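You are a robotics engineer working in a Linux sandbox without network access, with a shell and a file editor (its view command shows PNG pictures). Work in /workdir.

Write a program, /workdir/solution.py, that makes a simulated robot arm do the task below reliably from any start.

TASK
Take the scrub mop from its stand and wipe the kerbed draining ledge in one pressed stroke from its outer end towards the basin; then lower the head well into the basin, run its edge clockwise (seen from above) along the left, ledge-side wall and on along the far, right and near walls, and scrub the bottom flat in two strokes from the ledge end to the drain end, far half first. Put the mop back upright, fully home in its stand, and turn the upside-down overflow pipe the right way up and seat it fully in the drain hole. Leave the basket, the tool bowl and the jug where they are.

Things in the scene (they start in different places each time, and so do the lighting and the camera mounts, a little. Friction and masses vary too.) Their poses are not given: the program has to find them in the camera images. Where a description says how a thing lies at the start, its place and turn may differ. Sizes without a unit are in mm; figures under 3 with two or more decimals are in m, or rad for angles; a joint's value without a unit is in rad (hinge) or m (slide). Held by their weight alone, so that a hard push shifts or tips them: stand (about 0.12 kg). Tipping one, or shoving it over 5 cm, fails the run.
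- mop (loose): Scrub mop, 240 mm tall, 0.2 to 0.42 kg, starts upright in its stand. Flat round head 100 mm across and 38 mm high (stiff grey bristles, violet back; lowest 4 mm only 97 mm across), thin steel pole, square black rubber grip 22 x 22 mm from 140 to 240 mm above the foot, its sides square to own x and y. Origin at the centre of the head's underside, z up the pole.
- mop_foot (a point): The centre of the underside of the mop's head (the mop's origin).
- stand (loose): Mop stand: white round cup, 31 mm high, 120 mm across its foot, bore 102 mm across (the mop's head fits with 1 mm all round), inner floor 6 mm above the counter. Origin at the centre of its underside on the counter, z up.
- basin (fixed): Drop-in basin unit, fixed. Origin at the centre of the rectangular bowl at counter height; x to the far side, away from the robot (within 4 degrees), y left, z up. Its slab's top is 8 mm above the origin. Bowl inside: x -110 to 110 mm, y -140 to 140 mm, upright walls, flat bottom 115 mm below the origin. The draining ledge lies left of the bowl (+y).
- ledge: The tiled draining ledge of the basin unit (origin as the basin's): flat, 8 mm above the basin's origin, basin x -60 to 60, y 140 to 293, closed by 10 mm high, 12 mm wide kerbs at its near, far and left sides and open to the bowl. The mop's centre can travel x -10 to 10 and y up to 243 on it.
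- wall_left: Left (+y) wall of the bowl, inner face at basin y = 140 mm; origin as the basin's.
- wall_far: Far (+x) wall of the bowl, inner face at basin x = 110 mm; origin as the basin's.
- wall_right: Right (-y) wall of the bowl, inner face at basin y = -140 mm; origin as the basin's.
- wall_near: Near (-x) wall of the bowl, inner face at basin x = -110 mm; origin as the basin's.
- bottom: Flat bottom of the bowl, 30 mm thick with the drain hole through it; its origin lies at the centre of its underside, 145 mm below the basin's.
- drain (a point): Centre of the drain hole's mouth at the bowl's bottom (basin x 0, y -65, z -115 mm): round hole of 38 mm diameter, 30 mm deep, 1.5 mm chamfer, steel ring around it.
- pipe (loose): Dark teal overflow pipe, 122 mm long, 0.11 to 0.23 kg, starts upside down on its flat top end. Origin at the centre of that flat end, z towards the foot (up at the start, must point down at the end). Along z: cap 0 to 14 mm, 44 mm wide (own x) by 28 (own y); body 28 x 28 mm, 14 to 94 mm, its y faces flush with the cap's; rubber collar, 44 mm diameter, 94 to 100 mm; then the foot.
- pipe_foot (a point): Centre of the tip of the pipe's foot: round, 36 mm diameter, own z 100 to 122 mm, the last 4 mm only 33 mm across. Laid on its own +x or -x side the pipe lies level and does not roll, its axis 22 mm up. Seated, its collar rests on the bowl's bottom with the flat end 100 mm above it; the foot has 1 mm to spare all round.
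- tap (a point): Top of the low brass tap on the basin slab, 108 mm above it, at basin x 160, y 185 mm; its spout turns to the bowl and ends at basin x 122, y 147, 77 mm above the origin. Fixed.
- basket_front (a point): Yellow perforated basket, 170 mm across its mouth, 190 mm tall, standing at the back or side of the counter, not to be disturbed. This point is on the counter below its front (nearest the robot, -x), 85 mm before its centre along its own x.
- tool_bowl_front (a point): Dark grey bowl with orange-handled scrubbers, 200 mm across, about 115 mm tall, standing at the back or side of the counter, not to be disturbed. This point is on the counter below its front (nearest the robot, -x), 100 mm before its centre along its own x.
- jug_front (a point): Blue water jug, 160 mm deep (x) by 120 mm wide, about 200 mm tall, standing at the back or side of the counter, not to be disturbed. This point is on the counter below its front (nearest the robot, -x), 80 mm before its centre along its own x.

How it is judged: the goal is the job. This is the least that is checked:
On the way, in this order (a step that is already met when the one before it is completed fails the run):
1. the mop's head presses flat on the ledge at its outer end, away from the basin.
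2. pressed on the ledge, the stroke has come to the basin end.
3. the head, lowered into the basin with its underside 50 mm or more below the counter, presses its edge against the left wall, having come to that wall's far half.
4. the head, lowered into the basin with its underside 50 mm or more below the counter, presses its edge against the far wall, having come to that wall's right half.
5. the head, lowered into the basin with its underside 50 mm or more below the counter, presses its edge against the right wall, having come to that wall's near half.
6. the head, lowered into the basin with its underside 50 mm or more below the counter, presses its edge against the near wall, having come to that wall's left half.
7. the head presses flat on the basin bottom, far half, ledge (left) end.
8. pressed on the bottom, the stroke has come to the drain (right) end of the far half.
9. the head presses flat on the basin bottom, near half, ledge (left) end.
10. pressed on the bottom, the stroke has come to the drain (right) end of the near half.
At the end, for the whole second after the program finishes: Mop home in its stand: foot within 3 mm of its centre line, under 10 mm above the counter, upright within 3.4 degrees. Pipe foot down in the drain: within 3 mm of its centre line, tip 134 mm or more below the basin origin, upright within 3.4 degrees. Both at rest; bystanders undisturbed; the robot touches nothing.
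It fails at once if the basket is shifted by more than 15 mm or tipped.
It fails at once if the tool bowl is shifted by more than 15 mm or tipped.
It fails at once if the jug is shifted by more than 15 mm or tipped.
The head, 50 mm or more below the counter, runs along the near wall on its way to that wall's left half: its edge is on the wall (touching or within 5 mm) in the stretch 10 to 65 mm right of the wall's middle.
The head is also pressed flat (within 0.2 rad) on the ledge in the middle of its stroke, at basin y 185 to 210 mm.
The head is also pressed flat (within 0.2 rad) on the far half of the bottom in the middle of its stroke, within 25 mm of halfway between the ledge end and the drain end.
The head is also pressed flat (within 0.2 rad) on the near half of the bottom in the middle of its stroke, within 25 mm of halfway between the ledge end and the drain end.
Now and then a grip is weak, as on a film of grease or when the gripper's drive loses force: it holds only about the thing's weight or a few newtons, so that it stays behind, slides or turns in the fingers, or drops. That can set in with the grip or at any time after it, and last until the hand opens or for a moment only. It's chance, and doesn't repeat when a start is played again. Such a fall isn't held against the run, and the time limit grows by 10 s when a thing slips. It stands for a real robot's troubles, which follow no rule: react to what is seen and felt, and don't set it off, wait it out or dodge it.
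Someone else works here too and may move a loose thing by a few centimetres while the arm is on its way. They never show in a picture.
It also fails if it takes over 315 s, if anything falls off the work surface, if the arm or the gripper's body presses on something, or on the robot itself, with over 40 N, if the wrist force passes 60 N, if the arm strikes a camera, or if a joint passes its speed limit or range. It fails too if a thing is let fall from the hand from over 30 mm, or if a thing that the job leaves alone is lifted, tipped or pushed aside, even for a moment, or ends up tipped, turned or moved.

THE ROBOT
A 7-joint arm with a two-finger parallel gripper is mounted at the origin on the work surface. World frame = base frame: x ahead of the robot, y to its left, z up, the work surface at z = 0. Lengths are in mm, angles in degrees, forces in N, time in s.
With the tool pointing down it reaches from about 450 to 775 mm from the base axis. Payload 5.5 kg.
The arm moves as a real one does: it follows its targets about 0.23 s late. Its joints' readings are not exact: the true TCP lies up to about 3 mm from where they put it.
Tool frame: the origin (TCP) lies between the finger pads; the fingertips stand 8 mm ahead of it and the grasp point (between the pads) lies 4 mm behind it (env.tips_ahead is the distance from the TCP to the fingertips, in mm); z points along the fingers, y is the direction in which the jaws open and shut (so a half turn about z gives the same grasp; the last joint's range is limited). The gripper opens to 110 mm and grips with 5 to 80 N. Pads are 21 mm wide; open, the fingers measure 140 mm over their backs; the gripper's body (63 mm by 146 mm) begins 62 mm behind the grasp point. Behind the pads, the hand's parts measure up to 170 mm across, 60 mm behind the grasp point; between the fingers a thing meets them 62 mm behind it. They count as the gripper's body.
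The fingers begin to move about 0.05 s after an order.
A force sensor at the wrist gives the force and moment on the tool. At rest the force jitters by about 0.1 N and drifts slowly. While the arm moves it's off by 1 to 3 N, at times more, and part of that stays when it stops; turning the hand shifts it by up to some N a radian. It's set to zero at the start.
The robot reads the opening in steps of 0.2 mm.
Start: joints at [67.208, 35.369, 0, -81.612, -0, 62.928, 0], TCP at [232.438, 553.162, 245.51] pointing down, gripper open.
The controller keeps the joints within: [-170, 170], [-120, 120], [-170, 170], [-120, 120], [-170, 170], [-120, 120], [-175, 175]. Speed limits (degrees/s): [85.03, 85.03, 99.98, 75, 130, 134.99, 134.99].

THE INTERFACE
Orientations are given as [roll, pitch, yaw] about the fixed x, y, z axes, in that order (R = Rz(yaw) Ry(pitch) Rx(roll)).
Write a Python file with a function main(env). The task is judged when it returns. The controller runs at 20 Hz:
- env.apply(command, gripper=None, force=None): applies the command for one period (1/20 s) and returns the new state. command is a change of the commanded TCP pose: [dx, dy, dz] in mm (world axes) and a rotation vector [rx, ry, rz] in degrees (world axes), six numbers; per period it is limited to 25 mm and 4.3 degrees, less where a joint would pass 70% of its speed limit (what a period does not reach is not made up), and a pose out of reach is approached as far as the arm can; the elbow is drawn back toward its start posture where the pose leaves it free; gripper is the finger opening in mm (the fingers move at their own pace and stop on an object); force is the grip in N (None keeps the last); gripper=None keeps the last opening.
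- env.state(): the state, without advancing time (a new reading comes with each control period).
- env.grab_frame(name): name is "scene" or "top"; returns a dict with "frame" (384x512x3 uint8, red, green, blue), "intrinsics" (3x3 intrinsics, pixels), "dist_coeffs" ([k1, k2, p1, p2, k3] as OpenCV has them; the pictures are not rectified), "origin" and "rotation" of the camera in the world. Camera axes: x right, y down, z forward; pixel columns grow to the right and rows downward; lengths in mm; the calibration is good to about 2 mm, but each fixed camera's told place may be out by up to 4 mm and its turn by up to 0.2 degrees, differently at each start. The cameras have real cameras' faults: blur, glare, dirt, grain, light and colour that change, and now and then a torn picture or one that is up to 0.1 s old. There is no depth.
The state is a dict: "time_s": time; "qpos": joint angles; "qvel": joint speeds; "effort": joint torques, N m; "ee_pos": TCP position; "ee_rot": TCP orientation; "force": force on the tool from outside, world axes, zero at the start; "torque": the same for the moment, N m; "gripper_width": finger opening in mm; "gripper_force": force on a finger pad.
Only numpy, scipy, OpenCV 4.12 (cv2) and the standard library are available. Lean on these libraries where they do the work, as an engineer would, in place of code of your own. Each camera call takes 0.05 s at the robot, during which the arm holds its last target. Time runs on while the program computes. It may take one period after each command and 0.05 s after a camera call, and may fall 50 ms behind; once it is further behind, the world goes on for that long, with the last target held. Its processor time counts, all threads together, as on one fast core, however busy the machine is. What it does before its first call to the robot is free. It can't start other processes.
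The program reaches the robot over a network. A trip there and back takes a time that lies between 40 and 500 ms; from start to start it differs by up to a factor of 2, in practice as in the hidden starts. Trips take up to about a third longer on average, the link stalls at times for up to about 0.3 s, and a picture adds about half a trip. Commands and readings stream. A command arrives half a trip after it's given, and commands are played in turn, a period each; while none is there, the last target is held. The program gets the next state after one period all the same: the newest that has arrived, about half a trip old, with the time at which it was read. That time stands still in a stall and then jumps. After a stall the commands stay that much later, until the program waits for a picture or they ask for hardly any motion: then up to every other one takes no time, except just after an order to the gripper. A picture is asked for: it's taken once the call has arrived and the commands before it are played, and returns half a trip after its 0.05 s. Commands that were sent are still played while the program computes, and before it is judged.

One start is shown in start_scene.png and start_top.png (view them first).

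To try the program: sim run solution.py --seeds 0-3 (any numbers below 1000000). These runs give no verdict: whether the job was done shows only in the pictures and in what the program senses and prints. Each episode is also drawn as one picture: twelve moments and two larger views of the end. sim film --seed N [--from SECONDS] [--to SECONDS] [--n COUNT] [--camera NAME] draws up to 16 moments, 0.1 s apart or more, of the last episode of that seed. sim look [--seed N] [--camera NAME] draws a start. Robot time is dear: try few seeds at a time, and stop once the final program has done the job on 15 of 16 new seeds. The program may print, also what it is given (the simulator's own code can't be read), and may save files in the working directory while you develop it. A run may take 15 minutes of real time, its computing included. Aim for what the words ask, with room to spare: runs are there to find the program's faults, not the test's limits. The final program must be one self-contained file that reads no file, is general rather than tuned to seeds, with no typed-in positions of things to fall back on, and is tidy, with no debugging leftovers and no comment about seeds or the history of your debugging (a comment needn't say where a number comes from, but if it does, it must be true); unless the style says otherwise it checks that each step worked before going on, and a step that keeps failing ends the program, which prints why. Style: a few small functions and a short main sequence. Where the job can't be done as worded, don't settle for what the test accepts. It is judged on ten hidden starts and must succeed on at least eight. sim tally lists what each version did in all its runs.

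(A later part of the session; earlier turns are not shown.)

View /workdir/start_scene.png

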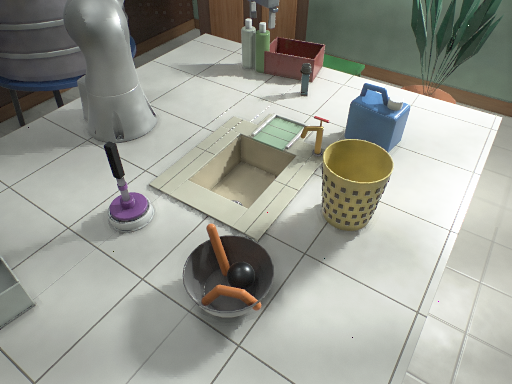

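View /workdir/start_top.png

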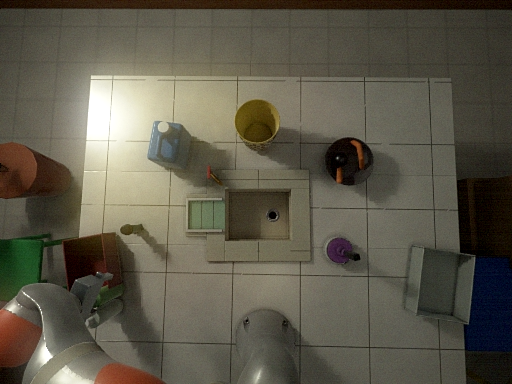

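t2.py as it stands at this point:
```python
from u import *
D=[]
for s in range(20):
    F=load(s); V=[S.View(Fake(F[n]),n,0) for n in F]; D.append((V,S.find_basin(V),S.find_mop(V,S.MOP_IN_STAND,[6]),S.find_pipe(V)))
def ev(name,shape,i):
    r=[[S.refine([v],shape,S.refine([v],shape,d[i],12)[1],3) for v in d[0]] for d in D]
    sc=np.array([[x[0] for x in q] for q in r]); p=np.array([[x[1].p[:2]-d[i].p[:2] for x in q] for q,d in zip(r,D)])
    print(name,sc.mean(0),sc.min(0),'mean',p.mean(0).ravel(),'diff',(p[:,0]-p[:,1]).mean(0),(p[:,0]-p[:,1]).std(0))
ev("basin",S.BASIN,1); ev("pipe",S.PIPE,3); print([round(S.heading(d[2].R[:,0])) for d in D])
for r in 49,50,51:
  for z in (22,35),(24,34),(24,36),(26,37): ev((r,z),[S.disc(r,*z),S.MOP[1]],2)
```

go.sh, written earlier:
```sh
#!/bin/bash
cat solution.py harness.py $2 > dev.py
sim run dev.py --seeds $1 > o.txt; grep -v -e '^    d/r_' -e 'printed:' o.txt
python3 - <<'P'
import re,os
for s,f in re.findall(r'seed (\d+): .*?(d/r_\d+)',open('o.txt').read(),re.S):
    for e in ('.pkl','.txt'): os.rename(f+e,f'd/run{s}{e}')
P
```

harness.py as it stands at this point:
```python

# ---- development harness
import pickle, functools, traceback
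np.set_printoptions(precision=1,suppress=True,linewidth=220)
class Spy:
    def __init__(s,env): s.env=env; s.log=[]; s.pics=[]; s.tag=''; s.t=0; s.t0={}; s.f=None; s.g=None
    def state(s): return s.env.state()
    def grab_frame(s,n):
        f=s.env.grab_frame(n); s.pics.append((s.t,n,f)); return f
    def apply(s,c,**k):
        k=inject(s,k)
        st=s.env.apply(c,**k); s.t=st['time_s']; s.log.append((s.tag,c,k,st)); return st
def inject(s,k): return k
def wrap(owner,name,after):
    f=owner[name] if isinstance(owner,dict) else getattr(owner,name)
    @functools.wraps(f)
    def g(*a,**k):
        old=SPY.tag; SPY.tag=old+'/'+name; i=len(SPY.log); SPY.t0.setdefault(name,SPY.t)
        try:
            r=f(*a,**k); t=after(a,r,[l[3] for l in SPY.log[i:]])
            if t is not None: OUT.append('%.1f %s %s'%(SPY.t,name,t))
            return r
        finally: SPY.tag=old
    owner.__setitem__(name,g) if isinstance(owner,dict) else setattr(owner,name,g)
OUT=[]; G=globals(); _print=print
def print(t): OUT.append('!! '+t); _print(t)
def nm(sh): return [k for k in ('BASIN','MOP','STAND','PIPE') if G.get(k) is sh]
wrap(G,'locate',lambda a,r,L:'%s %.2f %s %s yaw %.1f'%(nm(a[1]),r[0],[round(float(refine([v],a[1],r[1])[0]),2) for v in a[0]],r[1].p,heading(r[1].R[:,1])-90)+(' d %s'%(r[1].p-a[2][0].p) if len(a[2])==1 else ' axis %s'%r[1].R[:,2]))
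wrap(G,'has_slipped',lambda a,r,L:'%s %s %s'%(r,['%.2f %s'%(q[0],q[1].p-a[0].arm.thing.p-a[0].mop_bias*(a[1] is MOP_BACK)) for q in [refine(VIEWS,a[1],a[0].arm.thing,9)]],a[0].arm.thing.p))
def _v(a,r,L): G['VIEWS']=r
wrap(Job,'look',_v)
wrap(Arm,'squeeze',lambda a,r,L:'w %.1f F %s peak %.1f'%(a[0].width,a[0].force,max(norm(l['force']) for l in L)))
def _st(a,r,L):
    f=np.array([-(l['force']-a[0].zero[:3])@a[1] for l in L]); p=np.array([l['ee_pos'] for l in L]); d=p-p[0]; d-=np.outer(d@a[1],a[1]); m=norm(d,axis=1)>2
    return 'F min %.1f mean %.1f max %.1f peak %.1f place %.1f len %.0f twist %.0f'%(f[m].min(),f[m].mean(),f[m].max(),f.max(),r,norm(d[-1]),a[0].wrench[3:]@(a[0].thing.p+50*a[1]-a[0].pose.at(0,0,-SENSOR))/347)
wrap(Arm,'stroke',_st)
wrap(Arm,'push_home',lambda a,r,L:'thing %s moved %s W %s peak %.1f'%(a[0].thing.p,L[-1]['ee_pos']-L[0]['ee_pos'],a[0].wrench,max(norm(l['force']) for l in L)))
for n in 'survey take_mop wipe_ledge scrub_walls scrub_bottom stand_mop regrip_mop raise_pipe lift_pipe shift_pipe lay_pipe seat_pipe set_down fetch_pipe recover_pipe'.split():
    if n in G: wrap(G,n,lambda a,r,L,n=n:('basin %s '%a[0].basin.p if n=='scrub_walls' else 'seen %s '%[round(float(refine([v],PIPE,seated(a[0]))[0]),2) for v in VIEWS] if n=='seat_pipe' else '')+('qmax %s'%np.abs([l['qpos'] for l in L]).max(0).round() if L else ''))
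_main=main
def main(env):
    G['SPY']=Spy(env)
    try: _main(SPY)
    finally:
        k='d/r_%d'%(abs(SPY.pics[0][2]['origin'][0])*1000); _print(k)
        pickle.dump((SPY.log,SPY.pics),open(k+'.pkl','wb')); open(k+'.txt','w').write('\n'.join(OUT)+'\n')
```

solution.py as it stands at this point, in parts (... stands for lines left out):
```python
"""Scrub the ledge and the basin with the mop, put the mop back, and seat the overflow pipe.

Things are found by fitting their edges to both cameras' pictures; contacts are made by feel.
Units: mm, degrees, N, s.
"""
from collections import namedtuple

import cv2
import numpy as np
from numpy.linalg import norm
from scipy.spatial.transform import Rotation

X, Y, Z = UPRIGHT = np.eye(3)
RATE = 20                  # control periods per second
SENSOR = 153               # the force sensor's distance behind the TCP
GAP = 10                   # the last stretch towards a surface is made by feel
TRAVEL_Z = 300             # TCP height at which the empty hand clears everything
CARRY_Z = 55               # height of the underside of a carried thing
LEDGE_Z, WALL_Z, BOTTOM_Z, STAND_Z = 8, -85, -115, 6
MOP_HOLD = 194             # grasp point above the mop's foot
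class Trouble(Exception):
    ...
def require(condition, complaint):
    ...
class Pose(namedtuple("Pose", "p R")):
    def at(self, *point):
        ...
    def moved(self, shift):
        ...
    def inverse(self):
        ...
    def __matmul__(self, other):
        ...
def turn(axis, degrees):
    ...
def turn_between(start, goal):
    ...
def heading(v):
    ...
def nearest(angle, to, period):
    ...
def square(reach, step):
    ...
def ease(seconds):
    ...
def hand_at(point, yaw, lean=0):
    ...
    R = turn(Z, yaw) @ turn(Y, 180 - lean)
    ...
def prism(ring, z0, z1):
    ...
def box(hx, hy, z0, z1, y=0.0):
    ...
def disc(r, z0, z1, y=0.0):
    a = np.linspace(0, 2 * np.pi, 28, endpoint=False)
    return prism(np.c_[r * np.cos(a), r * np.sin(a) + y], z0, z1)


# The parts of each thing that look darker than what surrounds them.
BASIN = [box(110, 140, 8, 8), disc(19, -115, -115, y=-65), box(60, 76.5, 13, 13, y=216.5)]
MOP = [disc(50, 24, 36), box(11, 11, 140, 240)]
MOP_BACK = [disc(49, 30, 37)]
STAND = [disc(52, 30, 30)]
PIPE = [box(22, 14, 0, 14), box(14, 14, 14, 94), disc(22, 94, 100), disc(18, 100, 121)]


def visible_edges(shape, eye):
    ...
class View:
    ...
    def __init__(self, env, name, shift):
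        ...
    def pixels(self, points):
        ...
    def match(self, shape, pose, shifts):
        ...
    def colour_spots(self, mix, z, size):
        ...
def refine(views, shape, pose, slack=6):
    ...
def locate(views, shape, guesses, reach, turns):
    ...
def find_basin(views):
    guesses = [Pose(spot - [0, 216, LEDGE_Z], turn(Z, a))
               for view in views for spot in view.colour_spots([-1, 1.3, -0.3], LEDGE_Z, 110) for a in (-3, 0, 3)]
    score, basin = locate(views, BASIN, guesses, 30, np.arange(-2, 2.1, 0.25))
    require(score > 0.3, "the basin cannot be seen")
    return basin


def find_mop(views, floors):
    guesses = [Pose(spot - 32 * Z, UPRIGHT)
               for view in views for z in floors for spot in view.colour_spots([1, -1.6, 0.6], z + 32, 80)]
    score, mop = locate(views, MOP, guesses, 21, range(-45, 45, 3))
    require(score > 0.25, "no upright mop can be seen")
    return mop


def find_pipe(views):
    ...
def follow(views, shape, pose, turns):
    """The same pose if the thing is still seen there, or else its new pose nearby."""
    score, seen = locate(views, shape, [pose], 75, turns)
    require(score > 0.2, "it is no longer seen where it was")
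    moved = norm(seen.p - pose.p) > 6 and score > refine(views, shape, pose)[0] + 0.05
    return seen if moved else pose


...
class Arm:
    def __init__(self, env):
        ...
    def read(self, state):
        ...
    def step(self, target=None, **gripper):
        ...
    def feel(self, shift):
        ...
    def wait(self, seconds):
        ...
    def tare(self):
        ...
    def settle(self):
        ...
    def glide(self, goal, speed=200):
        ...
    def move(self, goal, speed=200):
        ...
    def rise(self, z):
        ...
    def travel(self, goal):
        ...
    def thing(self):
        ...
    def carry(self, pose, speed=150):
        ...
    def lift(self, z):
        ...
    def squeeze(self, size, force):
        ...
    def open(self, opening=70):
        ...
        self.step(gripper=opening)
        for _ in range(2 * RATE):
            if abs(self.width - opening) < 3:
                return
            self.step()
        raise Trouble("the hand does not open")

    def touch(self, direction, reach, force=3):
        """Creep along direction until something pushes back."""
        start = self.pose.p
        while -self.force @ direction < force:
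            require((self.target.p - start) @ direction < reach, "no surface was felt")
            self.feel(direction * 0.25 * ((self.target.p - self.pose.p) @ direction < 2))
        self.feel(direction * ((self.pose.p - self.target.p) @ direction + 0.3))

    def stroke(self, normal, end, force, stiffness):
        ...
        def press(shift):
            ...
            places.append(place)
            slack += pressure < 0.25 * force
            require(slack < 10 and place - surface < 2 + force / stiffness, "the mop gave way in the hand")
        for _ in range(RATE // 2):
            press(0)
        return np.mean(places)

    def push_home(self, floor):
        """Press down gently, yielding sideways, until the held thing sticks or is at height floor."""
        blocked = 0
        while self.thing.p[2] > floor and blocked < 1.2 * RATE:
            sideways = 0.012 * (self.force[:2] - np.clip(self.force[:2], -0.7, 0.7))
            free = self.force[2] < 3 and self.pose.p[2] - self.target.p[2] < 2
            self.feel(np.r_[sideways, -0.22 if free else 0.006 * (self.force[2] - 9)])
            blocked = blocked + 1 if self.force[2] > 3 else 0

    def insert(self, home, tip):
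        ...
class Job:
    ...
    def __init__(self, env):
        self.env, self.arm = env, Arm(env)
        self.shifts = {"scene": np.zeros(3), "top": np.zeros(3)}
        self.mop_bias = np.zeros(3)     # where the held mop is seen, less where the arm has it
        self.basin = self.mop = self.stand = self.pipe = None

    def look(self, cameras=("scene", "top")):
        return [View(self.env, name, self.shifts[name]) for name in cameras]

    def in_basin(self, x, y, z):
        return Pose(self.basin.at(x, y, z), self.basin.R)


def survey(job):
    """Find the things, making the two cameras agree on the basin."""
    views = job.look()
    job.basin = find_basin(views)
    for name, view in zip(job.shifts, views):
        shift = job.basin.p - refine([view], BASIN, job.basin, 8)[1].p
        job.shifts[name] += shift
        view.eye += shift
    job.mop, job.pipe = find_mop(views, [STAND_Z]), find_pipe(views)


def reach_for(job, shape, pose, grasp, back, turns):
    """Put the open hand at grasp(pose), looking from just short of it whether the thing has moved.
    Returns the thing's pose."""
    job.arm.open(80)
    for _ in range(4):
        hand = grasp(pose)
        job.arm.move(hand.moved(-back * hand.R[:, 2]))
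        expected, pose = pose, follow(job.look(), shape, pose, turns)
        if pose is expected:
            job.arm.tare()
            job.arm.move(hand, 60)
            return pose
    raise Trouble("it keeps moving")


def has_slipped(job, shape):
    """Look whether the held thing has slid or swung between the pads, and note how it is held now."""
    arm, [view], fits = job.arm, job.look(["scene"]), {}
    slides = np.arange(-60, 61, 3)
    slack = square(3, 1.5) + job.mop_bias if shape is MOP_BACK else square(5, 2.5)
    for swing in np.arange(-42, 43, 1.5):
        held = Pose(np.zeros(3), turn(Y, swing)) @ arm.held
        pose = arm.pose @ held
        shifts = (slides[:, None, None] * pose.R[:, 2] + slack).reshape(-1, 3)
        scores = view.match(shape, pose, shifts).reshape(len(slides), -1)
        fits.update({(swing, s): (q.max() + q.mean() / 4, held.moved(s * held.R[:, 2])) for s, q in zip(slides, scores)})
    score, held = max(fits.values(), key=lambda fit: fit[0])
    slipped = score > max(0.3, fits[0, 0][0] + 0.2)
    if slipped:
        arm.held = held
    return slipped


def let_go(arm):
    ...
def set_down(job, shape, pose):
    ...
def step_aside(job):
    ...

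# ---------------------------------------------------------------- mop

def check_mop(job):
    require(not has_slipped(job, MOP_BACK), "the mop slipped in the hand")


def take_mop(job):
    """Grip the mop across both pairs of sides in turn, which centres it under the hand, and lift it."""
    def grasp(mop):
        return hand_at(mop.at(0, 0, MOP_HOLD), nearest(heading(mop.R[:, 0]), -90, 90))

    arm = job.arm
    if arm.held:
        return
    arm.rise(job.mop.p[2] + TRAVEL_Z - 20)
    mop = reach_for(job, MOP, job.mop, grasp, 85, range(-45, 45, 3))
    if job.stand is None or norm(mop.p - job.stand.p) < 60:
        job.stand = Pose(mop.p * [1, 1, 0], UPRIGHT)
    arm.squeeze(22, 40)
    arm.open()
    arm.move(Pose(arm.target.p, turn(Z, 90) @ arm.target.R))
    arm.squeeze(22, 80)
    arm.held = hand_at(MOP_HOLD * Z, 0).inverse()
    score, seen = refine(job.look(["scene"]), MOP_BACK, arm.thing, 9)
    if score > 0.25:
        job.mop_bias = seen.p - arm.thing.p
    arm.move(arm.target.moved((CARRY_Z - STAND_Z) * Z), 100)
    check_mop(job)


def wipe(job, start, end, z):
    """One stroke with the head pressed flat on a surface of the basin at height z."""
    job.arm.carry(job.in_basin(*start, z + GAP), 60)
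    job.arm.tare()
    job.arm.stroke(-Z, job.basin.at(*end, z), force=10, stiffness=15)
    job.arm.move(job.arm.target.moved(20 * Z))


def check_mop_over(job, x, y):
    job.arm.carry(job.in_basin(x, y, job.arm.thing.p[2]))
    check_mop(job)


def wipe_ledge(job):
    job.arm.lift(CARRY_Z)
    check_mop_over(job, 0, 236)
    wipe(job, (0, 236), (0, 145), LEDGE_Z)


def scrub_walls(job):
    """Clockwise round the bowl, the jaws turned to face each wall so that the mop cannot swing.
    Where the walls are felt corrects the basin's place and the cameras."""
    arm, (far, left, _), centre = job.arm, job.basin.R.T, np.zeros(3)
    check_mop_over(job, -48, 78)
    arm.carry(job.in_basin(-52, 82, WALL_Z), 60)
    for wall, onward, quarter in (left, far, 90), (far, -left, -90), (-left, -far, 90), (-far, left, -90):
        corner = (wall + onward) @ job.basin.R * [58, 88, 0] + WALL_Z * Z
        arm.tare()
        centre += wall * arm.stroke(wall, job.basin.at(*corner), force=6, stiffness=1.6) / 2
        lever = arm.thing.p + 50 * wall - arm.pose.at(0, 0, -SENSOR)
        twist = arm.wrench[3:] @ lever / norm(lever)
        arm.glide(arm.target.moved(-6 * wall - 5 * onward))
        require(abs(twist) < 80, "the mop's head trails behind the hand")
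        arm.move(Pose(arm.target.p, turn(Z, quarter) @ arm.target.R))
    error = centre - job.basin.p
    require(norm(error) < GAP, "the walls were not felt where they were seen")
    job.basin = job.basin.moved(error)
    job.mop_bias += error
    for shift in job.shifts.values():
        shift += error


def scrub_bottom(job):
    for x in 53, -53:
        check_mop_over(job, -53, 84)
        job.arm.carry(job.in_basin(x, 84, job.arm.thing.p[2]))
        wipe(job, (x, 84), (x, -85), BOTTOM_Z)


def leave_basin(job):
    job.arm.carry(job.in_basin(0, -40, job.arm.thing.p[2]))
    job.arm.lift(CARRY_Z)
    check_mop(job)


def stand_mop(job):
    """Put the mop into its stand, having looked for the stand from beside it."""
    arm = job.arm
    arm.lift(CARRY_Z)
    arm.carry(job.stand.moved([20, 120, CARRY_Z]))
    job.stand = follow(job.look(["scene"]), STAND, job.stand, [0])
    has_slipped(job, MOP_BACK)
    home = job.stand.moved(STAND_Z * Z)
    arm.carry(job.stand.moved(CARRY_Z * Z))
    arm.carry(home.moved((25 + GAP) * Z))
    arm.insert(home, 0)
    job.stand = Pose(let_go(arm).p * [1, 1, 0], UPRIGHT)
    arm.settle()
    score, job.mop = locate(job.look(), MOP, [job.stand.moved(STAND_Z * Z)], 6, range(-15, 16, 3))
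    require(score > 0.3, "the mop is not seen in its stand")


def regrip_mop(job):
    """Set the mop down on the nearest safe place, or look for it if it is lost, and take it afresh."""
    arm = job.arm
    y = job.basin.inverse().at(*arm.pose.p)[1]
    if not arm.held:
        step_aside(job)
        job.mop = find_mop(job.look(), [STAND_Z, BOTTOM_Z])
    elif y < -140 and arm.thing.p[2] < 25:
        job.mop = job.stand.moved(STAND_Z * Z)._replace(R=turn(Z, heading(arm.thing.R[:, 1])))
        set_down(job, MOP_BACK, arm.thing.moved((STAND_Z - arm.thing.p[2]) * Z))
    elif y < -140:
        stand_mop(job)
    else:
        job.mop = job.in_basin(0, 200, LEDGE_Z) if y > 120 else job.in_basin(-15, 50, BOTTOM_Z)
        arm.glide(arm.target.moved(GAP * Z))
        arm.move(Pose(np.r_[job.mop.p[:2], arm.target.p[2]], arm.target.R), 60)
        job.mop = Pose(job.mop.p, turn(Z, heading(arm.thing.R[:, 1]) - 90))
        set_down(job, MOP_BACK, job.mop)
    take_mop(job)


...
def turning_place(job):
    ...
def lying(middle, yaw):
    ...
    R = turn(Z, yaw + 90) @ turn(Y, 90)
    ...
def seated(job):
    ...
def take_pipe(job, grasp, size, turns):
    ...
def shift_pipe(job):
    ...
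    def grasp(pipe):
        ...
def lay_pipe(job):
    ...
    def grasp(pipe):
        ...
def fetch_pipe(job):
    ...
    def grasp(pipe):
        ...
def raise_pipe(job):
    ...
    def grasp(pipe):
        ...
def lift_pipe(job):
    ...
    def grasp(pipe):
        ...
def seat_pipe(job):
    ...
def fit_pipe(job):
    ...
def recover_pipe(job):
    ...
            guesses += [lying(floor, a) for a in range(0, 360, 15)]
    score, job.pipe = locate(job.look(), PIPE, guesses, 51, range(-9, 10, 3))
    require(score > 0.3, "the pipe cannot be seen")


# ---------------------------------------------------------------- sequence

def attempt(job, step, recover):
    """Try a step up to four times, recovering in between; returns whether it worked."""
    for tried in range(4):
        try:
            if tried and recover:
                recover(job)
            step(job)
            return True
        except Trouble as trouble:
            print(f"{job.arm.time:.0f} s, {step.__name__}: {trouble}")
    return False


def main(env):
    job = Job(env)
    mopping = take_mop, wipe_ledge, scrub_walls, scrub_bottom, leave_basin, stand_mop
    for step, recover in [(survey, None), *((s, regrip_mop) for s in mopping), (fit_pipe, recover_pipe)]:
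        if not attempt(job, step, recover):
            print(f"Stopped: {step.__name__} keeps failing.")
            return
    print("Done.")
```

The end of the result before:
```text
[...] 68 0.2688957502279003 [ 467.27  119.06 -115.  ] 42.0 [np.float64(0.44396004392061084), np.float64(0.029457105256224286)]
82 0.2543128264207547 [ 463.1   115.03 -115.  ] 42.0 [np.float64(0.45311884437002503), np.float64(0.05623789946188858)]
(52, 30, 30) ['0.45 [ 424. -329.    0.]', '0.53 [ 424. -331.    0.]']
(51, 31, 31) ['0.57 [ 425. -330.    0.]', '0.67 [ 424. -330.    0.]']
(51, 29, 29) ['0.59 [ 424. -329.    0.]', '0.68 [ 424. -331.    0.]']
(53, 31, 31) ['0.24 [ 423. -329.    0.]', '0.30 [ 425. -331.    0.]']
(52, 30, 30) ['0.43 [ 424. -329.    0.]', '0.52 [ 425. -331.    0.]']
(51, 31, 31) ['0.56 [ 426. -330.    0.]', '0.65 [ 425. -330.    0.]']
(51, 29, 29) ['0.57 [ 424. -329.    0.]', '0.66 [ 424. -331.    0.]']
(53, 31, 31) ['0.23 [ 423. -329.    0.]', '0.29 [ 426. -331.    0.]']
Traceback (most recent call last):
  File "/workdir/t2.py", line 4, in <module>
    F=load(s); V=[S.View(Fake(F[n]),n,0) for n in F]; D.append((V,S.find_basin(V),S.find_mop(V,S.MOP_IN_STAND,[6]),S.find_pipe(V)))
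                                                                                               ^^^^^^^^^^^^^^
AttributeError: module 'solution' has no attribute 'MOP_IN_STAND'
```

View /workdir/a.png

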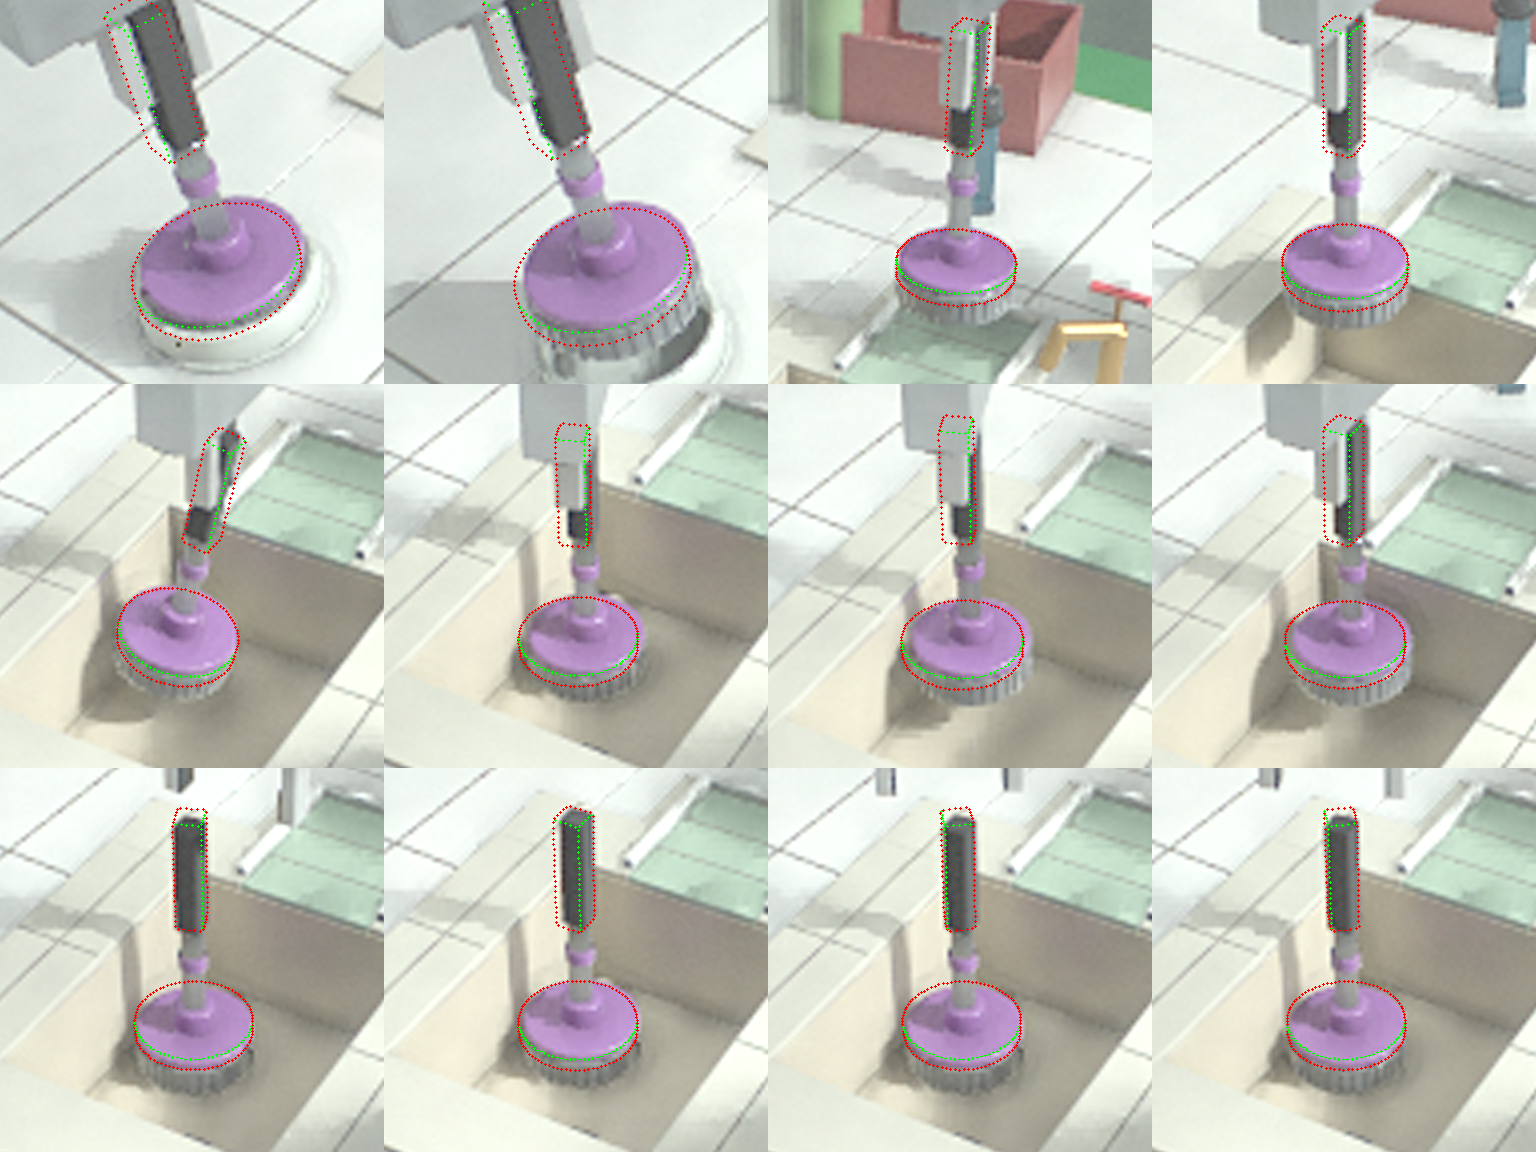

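```bash
cd /workdir; cat > ed.py <<'E'
t=open('solution.py').read()
def rep(a,b):
    global t
    assert a in t,a
    t=t.replace(a,b)
def span(a,b,new):
    global t
    i=t.index(a); j=t.index(b,i) if b else len(t); t=t[:i]+new+t[j:]
def save(): open('solution.py','w').write(t)
E
python3 - <<'E'
from ed import *
rep("from collections import namedtuple\n","from collections import namedtuple\nfrom functools import partial\n")
span("MOP = [disc","PIPE = [",'''MOP_BACK = [disc(48.5, 29, 37)]
MOP = MOP_BACK + [box(11, 11, 140, 240)]
MOP_IN_STAND = [disc(50, 26, 37), MOP[1]]      # with the dark gap round the head
STAND = [disc(51, 30, 30)]
''')
rep("def find_mop(views, floors)","def find_mop(views, shape, floors)")
rep("locate(views, MOP, guesses, 21","locate(views, shape, guesses, 21")
rep('require(score > 0.2, "it is no','require(score > 0.15, "it is no')
span("    def touch(","    def push_home(",'''    def touch(self, direction, reach, speed=5, bite=0.2):
        """Creep along direction until something pushes back, and stop bite further on."""
        start = self.pose.p
        while -self.force @ direction < 2.5:
            require((self.pose.p - start) @ direction < reach, "no surface was felt")
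            self.feel(direction * speed / RATE * ((self.target.p - self.pose.p) @ direction < 0.4 * speed))
        self.feel(direction * ((self.pose.p - self.target.p) @ direction + bite))

    def stroke(self, normal, end, force, stiffness):
        """Press the held thing along normal and slide it until level with end.
        Returns its mean place along normal."""
        def press(shift):
            self.feel(shift + normal * 0.07 * (force + self.force @ normal) / stiffness)
            return -self.force @ normal, self.thing.p @ normal

        give = force / stiffness
        self.tare()
        self.touch(normal, 2 * GAP, speed=4 + 1.5 * give, bite=0.6 * give)
        surface = self.thing.p @ normal
        require(any(press(0)[0] > 0.7 * force for _ in range(2 * RATE)), "the pressure does not build up")
        way = end - (self.target @ self.held).p
        way -= normal * (way @ normal)
        places, slack = [], 0
        for share in np.r_[np.diff(ease(norm(way) / 38), prepend=0), np.zeros(RATE // 2)]:
            pressure, place = press(share * way)
            places.append(place)
            slack += pressure < 0.25 * force
            require(slack < 10 and place - surface < 2.5 + give, "the mop gave way in the hand")
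        return np.mean(places)

''')
rep("""        self.mop_bias = np.zeros(3)     # where the held mop is seen, less where the arm has it
""","""        self.walls = np.zeros((4, 3))      # where each wall was felt, along its normal
""")
span("def survey(","def reach_for(",'''def align(job, views, shape, pose):
    """Correct the cameras so that they see a shape at its known pose."""
    for name, view in zip(job.shifts, views):
        score, seen = locate([view], shape, [pose], 15, [0])
        if score > 0.25:
            job.shifts[name] += pose.p - seen.p
            view.eye += pose.p - seen.p


def survey(job):
    views = job.look()
    job.basin = find_basin(views)
    align(job, views, BASIN, job.basin)
    job.mop, job.pipe = find_mop(views, MOP_IN_STAND, [STAND_Z]), find_pipe(views)
    job.stand = Pose(job.mop.p * [1, 1, 0], UPRIGHT)


''')
rep("square(3, 1.5) + job.mop_bias if shape is MOP_BACK else square(5, 2.5)","square(4, 2)")
rep("""    slides = np.arange(-60, 61, 3)
    slack = square(4, 2)""","    slides, slack = np.arange(-60, 61, 3), square(4, 2)")
rep("), 250)","))")
span("def take_mop(","def leave_basin(",'''def take_mop(job):
    """Grip the mop across both pairs of sides in turn, which centres it under the hand, and lift it."""
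    def grasp(mop):
        return hand_at(mop.at(0, 0, MOP_HOLD), nearest(heading(mop.R[:, 0]), -90, 90))

    arm = job.arm
    if arm.held:
        return
    arm.rise(job.mop.p[2] + 275)
    if norm(job.mop.p - job.stand.p) < 60:
        job.mop = reach_for(job, MOP_IN_STAND, job.mop, grasp, 85, range(-45, 45, 3))
        job.stand = Pose(job.mop.p * [1, 1, 0], UPRIGHT)
    else:
        job.mop = reach_for(job, MOP, job.mop, grasp, 85, [0])
    arm.squeeze(22, 40)
    arm.open()
    arm.move(Pose(arm.target.p, turn(Z, 90) @ arm.target.R))
    arm.squeeze(22, 80)
    arm.held = hand_at(MOP_HOLD * Z, 0).inverse()
    align(job, job.look(["scene"]), MOP_BACK, arm.thing)
    arm.move(arm.target.moved((CARRY_Z - STAND_Z) * Z), 100)
    check_mop(job)


def check_mop_over(job, x, y):
    job.arm.carry(job.in_basin(x, y, (job.arm.target @ job.arm.held).p[2]))
    check_mop(job)


def wipe(job, start, end, z):
    """One stroke with the head pressed flat on a surface of the basin at height z."""
    job.arm.carry(job.in_basin(*start, z + GAP), 80)
    depth = job.arm.stroke(-Z, job.basin.at(*end, z), force=12, stiffness=15)
    job.arm.glide(job.arm.target.moved(20 * Z))
    require(abs(depth + z) < 7, "the head was not flat on the surface")


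def wipe_ledge(job):
    job.arm.lift(CARRY_Z)
    check_mop_over(job, 0, 235)
    wipe(job, (0, 235), (0, 145), LEDGE_Z)


def scrub_wall(job, number):
    """Run the head clockwise along wall 0 (left) to 3 (near), jaws facing it so that the mop cannot swing."""
    def corner(end, inset):
        place = (wall + end * onward) @ job.basin.R * [60 - inset, 90 - inset, 0] + WALL_Z * Z
        return Pose(job.basin.at(*place), job.basin.R @ turn(Z, 90 * (number % 2)))

    arm, (onward, wall, _) = job.arm, (job.basin.R @ turn(Z, -90 * number)).T
    if number == 0:
        check_mop_over(job, -42, 72)
    arm.glide(corner(-1, 18) @ arm.held.inverse(), 70)
    arm.carry(corner(-1, 8))
    job.walls[number] = wall * arm.stroke(wall, corner(1, 2).p, force=6, stiffness=1.6)
    lever = arm.thing.p + 50 * wall - arm.pose.at(0, 0, -SENSOR)
    trail = arm.wrench[3:] @ lever / norm(lever) / norm(arm.force)
    arm.glide(corner(1, 18) @ arm.held.inverse())
    require(abs(trail) < 16, "the mop's head trails behind the hand")


def centre_basin(job):
    """Put the basin midway between the walls as they were felt."""
    centre = job.walls.sum(0) / 2
    require(norm(centre - job.basin.p) < 12, "the walls were not felt where they were seen")
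    job.basin = Pose(centre, job.basin.R)


def scrub_bottom(job, x):
    check_mop_over(job, min(x, 0), 75)
    wipe(job, (x, 84), (x, -85), BOTTOM_Z)


''')
rep("""    job.arm.carry(job.in_basin(0, -40, job.arm.thing.p[2]))
    job.arm.lift(CARRY_Z)
    check_mop(job)
""","""    check_mop_over(job, -10, 20)
    job.arm.carry(job.in_basin(-10, -40, CARRY_Z), 100)
""")
rep("""    job.stand = follow(job.look(["scene"]), STAND, job.stand, [0])
""","""    score, seen = locate(job.look(["scene"]), STAND, [job.stand], 75, [0])
    if score > 0.25 and norm(seen.p - job.stand.p) > 4:
        job.stand = seen
""")
rep("    arm.carry(job.stand.moved(CARRY_Z * Z))\n","    arm.glide(job.stand.moved(CARRY_Z * Z) @ arm.held.inverse(), 120)\n")
rep("locate(job.look(), MOP, [job.stand.moved(STAND_Z * Z)], 6, range(-15, 16, 3))","locate(views, MOP_IN_STAND, [job.stand.moved(STAND_Z * Z)], 6, range(-15, 16, 3))")
rep("    arm.settle()\n    score, job.mop","    arm.settle()\n    views = job.look()\n    score, job.mop")
rep('''not seen in its stand")
''','''not seen in its stand")
    align(job, views, BASIN, job.basin)
''')
rep("find_mop(job.look(), [STAND_Z","find_mop(job.look(), MOP, [STAND_Z")
rep("job.in_basin(-15, 50, BOTTOM_Z)","job.in_basin(0, 45, BOTTOM_Z)")
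span("def attempt(",None,'''def attempt(job, name, step, recover):
    """Try a step up to four times, recovering in between; returns whether it worked."""
    for tried in range(4):
        try:
            if tried and recover:
                recover(job)
            step(job)
            return True
        except Trouble as trouble:
            print(f"{job.arm.time:.0f} s, {name}: {trouble}")
    return False


STEPS = [
    ("looking round", survey, None),
    ("taking the mop", take_mop, regrip_mop),
    ("wiping the ledge", wipe_ledge, regrip_mop),
    *((f"scrubbing the {side} wall", partial(scrub_wall, number=number), regrip_mop)
      for number, side in enumerate(["left", "far", "right", "near"])),
    ("measuring the basin", centre_basin, None),
    ("scrubbing the bottom's far half", partial(scrub_bottom, x=53), regrip_mop),
    ("scrubbing the bottom's near half", partial(scrub_bottom, x=-53), regrip_mop),
    ("leaving the basin", leave_basin, regrip_mop),
    ("putting the mop back", stand_mop, regrip_mop),
    ("fitting the pipe", fit_pipe, recover_pipe),
]


def main(env):
    job = Job(env)
    for name, step, recover in STEPS:
        if not attempt(job, name, step, recover):
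            print(f"Stopped: {name} keeps failing.")
            return
    print("Done.")
''')
save()
h=open('harness.py').read()
h=h.replace("-a[0].mop_bias*(a[1] is MOP_BACK)","").replace("'MOP',","'MOP','MOP_IN_STAND','MOP_BACK',").replace("scrub_walls","centre_basin")
open('harness.py','w').write(h)
E
python3 t2.py | head -12; ./go.sh 1; cat d/run1.txt
```

```text
basin [0.53 0.51] [0.44 0.37] mean [-0.28 -0.95  0.15  0.47] diff [-0.42 -1.42] [4.49 3.4 ]
pipe [0.58 0.69] [0.37 0.59] mean [ 0.53 -0.3  -0.17 -0.05] diff [ 0.7  -0.25] [5.08 5.14]
[-27, -9, -39, -24, -18, -36, -15, -15, -27, -15, -12, -21, -27, -15, -21, -6, 0, -6, 33, -9]
(49, (22, 35)) [0.62 0.72] [0.54 0.47] mean [-0.62 -1.3  -0.45  1.35] diff [-0.17 -2.65] [4.61 3.45]
(49, (24, 34)) [0.59 0.72] [0.5  0.49] mean [ 0.33 -1.77 -0.35  1.68] diff [ 0.68 -3.45] [4.55 3.43]
(49, (24, 36)) [0.62 0.72] [0.53 0.48] mean [ 0.75 -2.   -0.38  1.7 ] diff [ 1.12 -3.7 ] [4.68 3.43]
(49, (26, 37)) [0.61 0.72] [0.53 0.48] mean [ 2.2  -2.75 -0.33  2.2 ] diff [ 2.52 -4.95] [4.68 3.32]
(50, (22, 35)) [0.63 0.75] [0.56 0.49] mean [-0.3  -1.25 -0.45  0.75] diff [ 0.15 -2.  ] [4.54 3.32]
(50, (24, 34)) [0.63 0.75] [0.56 0.5 ] mean [-0.05 -1.48 -0.45  0.97] diff [ 0.4  -2.45] [4.52 3.26]
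(50, (24, 36)) [0.64 0.75] [0.57 0.49] mean [ 0.95 -1.95 -0.45  1.12] diff [ 1.4  -3.08] [4.53 3.22]
(50, (26, 37)) [0.64 0.76] [0.57 0.49] mean [ 1.98 -2.48 -0.28  1.52] diff [ 2.25 -4.  ] [4.59 3.24]
(51, (22, 35)) [0.58 0.75] [0.51 0.52] mean [-0.33 -1.25 -0.53  0.23] diff [ 0.2  -1.48] [4.58 3.16]
seed 1: stopped at 325.01 s: out of time (325.01 s, 12.85 s of it while the program computed)
  peaks (forces smoothed over 0.04 s; joint_speed as a share of its limit): {'wrist_N': 38.72, 'joint_speed': 0.69}
    74 s, scrubbing the near wall: the mop's head trails behind the hand
    257 s, fitting the pipe: it does not go into its hole
seed 1 drawn, picture: /workdir/pics/film_26_1.png
1 run
0.0 locate ['BASIN'] 0.55 [0.5, 0.6] [530.4  67.9   0. ] yaw 3.5 axis [0. 0. 1.]
0.0 locate ['BASIN'] 0.50 [0.5] [532.4  61.9   0. ] yaw 3.5 d [ 2. -6.  0.]
0.0 locate ['BASIN'] 0.60 [0.6] [529.4  69.9   0. ] yaw 3.5 d [-1.  2.  0.]
0.0 locate ['MOP_IN_STAND'] 0.67 [0.6, 0.74] [ 426.  -335.9    6. ] yaw -9.0 axis [0. 0. 1.]
0.0 locate ['PIPE'] 0.54 [0.41, 0.67] [417.2 531.1   0. ] yaw -233.7 axis [0. 0. 1.]
10.5 locate ['MOP_IN_STAND'] 0.64 [0.6, 0.67] [ 426.2 -336.4    6. ] yaw -15.0 d [ 0.1 -0.5  0. ]
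15.2 squeeze w 22.0 F [-0.3  0.2  0.2] peak 2.4
19.4 squeeze w 21.5 F [-0.1 -1.5 -0.6] peak 2.4
19.4 locate ['MOP_BACK'] 0.51 [0.51] [ 424.1 -328.9    6. ] yaw -9.0 d [-2.  7.  0.]
21.2 has_slipped False ['0.60 [ 0.  -1.5  0. ]'] [ 425.9 -335.8   54.7]
26.9 has_slipped False ['0.63 [ 0.  -4.5  0. ]'] [515.9 302.3  54.8]
34.4 stroke F min 7.7 mean 11.5 max 14.0 peak 19.1 place -7.8 len 90 twist 9
36.2 has_slipped False ['0.64 [ 0.  -4.5  0. ]'] [484.  137.4  27.4]
44.4 stroke F min 5.6 mean 6.4 max 7.4 peak 7.8 place 124.0 len 110 twist 24
54.7 stroke F min 5.5 mean 6.2 max 7.2 peak 7.2 place 598.4 len 170 twist 11
63.6 stroke F min 5.6 mean 6.4 max 7.2 peak 7.2 place 61.6 len 110 twist 6
73.3 stroke F min 5.5 mean 6.3 max 7.0 peak 7.0 place -473.8 len 170 twist 210
!! 74 s, scrubbing the near wall: the mop's head trails behind the hand
75.6 has_slipped False ['0.55 [-1.5 -3.   0. ]'] [527.3 113.  -75.1]
84.5 set_down qmax [12. 44.  1. 98.  1. 45. 81.]
89.2 locate ['MOP'] 0.37 [0.48, 0.26] [ 525.9  113.3 -115. ] yaw -266.5 d [-1.8  0.5  0. ]
93.8 squeeze w 22.0 F [-0.1  0.1  0. ] peak 3.1
97.9 squeeze w 21.5 F [ 0.7 -1.  -0.6] peak 1.0
97.9 locate ['MOP_BACK'] 0.52 [0.52] [ 526.7  110.9 -115. ] yaw 3.5 d [-1. -2.  0.]
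99.7 has_slipped False ['0.59 [ 0.  -1.5  0. ]'] [527.5 112.8 -66.3]
99.7 take_mop qmax [31. 45. 26. 98. 21. 50. 95.]
109.7 stroke F min 5.6 mean 6.2 max 7.0 peak 7.0 place -474.4 len 170 twist 74
112.7 has_slipped False ['0.54 [1.5 0.  0. ]'] [528.7 138.7 -85.1]
122.5 stroke F min 7.0 mean 11.7 max 13.4 peak 29.2 place 115.2 len 169 twist 6
125.0 has_slipped False ['0.57 [ 0.  -1.5  0. ]'] [475.9 135.4 -95.5]
134.2 stroke F min -0.3 mean 11.3 max 16.0 peak 45.5 place 115.1 len 169 twist 7
136.3 has_slipped False ['0.57 [0. 0. 0.]'] [522.1  83.  -95.4]
141.7 locate ['STAND'] 0.55 [0.55] [ 429.  -334.9    0. ] yaw 0.0 d [3. 1. 0.]
141.7 has_slipped False ['0.63 [0. 0. 0.]'] [ 446.  -215.7   54.9]
150.0 push_home thing [ 426.5 -336.2   26.8] moved [  0.4  -0.4 -14.1] W [  0.4  -0.7   9.6 185.5  95.3  11.3] peak 20.9
161.6 push_home thing [ 426.8 -337.8    6.2] moved [ -1.1   0.8 -26.4] W [   0.3   -0.5    3.4 -217.9 -204.6    3.6] peak 36.2
163.8 locate ['MOP_IN_STAND'] 0.49 [0.59, 0.49] [ 427.4 -335.5    6. ] yaw -15.0 d [0.6 2.2 0. ]
163.8 locate ['BASIN'] 0.49 [0.49] [533.5  62.9   0. ] yaw 3.5 d [ 0. -1.  0.]
163.8 locate ['BASIN'] 0.59 [0.59] [530.5  67.9   0. ] yaw 3.5 d [-3.  4.  0.]
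171.5 locate ['PIPE'] 0.48 [0.43, 0.54] [419.8 526.6   0. ] yaw -233.7 d [ 2.5 -4.5  0. ]
175.9 squeeze w 35.4 F [ 0.  -0.  -0.5] peak 0.8
178.5 has_slipped False ['0.61 [ 1.5 -1.5  0. ]'] [371.2 424.7  10. ]
185.5 set_down qmax [49. 42.  1. 93.  0. 52. 20.]
185.5 shift_pipe qmax [ 51.  54.  18. 107.  10.  77.  38.]
189.7 locate ['PIPE'] 0.38 [0.05, 0.72] [371.2 422.7   0. ] yaw -241.2 d [ 0. -2.  0.]
194.0 squeeze w 27.8 F [-0.   0.1 -0.2] peak 1.3
198.3 has_slipped False ['0.57 [0.  4.5 0. ]'] [399.1 373.9  67. ]
209.1 set_down qmax [73. 64. 18. 78. 18. 68. 48.]
209.1 lay_pipe qmax [ 74.  70.  54. 109.  31.  68. 127.]
213.2 locate ['PIPE'] 0.42 [0.34, 0.5] [400.3 373.2  22. ] yaw -241.2 d [ 1.2 -0.6  0. ]
217.5 squeeze w 27.8 F [-0.  -0.   0.3] peak 2.3
221.5 raise_pipe qmax [ 73.  65.  35.  99.  31.  93. 124.]
225.1 has_slipped False ['0.41 [-1.5  4.5  0. ]'] [537.4  -0.9 176.9]
235.0 push_home thing [536.9  -0.7  -0.1] moved [ -0.5   0.4 -17. ] W [   0.7   -0.6    5.1 -816.6 -248.5   65.5] peak 30.5
238.4 push_home thing [535.3   2.    3.7] moved [ 0.  -0.1 -2. ] W [    1.     -0.8     9.3 -1255.6  -293.8   112.7] peak 22.5
242.8 push_home thing [533.6   4.8   3.8] moved [-0.1 -0.  -5.7] W [   0.4   -0.7    5.1 -759.  -164.8   38.1] peak 28.2
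247.3 push_home thing [531.1   7.1   3.7] moved [-0.2  0.1 -5.9] W [   0.3   -0.5    4.2 -693.3 -155.9   48.6] peak 30.6
251.6 push_home thing [529.5  10.3   3.7] moved [-0.2  0.3 -5.8] W [   0.3   -0.4    3.6 -553.4 -110.3   31.9] peak 33.4
256.1 push_home thing [527.8  13.4   3.8] moved [-0.3  0.3 -5.8] W [   0.    -0.5    3.2 -509.8  -98.8   26. ] peak 32.2
!! 257 s, fitting the pipe: it does not go into its hole
262.2 has_slipped False ['0.34 [ 1.5 -3.   0. ]'] [399.2 373.6 121.9]
271.7 set_down qmax [  6.  64.  33.  99.  33.  40. 126.]
277.4 locate ['PIPE'] 0.65 [0.68, 0.62] [399.4 372.6  22. ] yaw -240.0 axis [-0.5  0.9  0. ]
288.6 locate ['PIPE'] 0.41 [0.34, 0.48] [397.3 370.6  22. ] yaw -243.0 d [-2.1 -2.   0. ]
293.0 squeeze w 28.0 F [ 0.   0.2 -0.1] peak 1.1
296.9 raise_pipe qmax [ 67.  65.  34.  99.  31.  93. 125.]
300.6 has_slipped False ['0.41 [0. 3. 0.]'] [537.4  -0.9 176.9]
310.3 push_home thing [536.5  -0.8   0.8] moved [ -0.9   0.2 -16.2] W [   0.8   -0.4    6.2 -965.6 -335.5  113.3] peak 27.5
313.7 push_home thing [534.6   1.7   4.5] moved [ 0.1 -0.1 -2. ] W [   -0.2     0.5    11.  -1239.9   -91.2    -4.3] peak 17.7
317.8 push_home thing [533.3   4.4   4.8] moved [ 0.2 -0.  -5.4] W [   1.2   -0.7    6.4 -932.3 -296.5  142. ] peak 22.7
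322.1 push_home thing [532.1   7.6   4.8] moved [-0.1  0.2 -5.8] W [   0.5   -0.5    5.7 -831.3 -187.    44.4] peak 25.6
```

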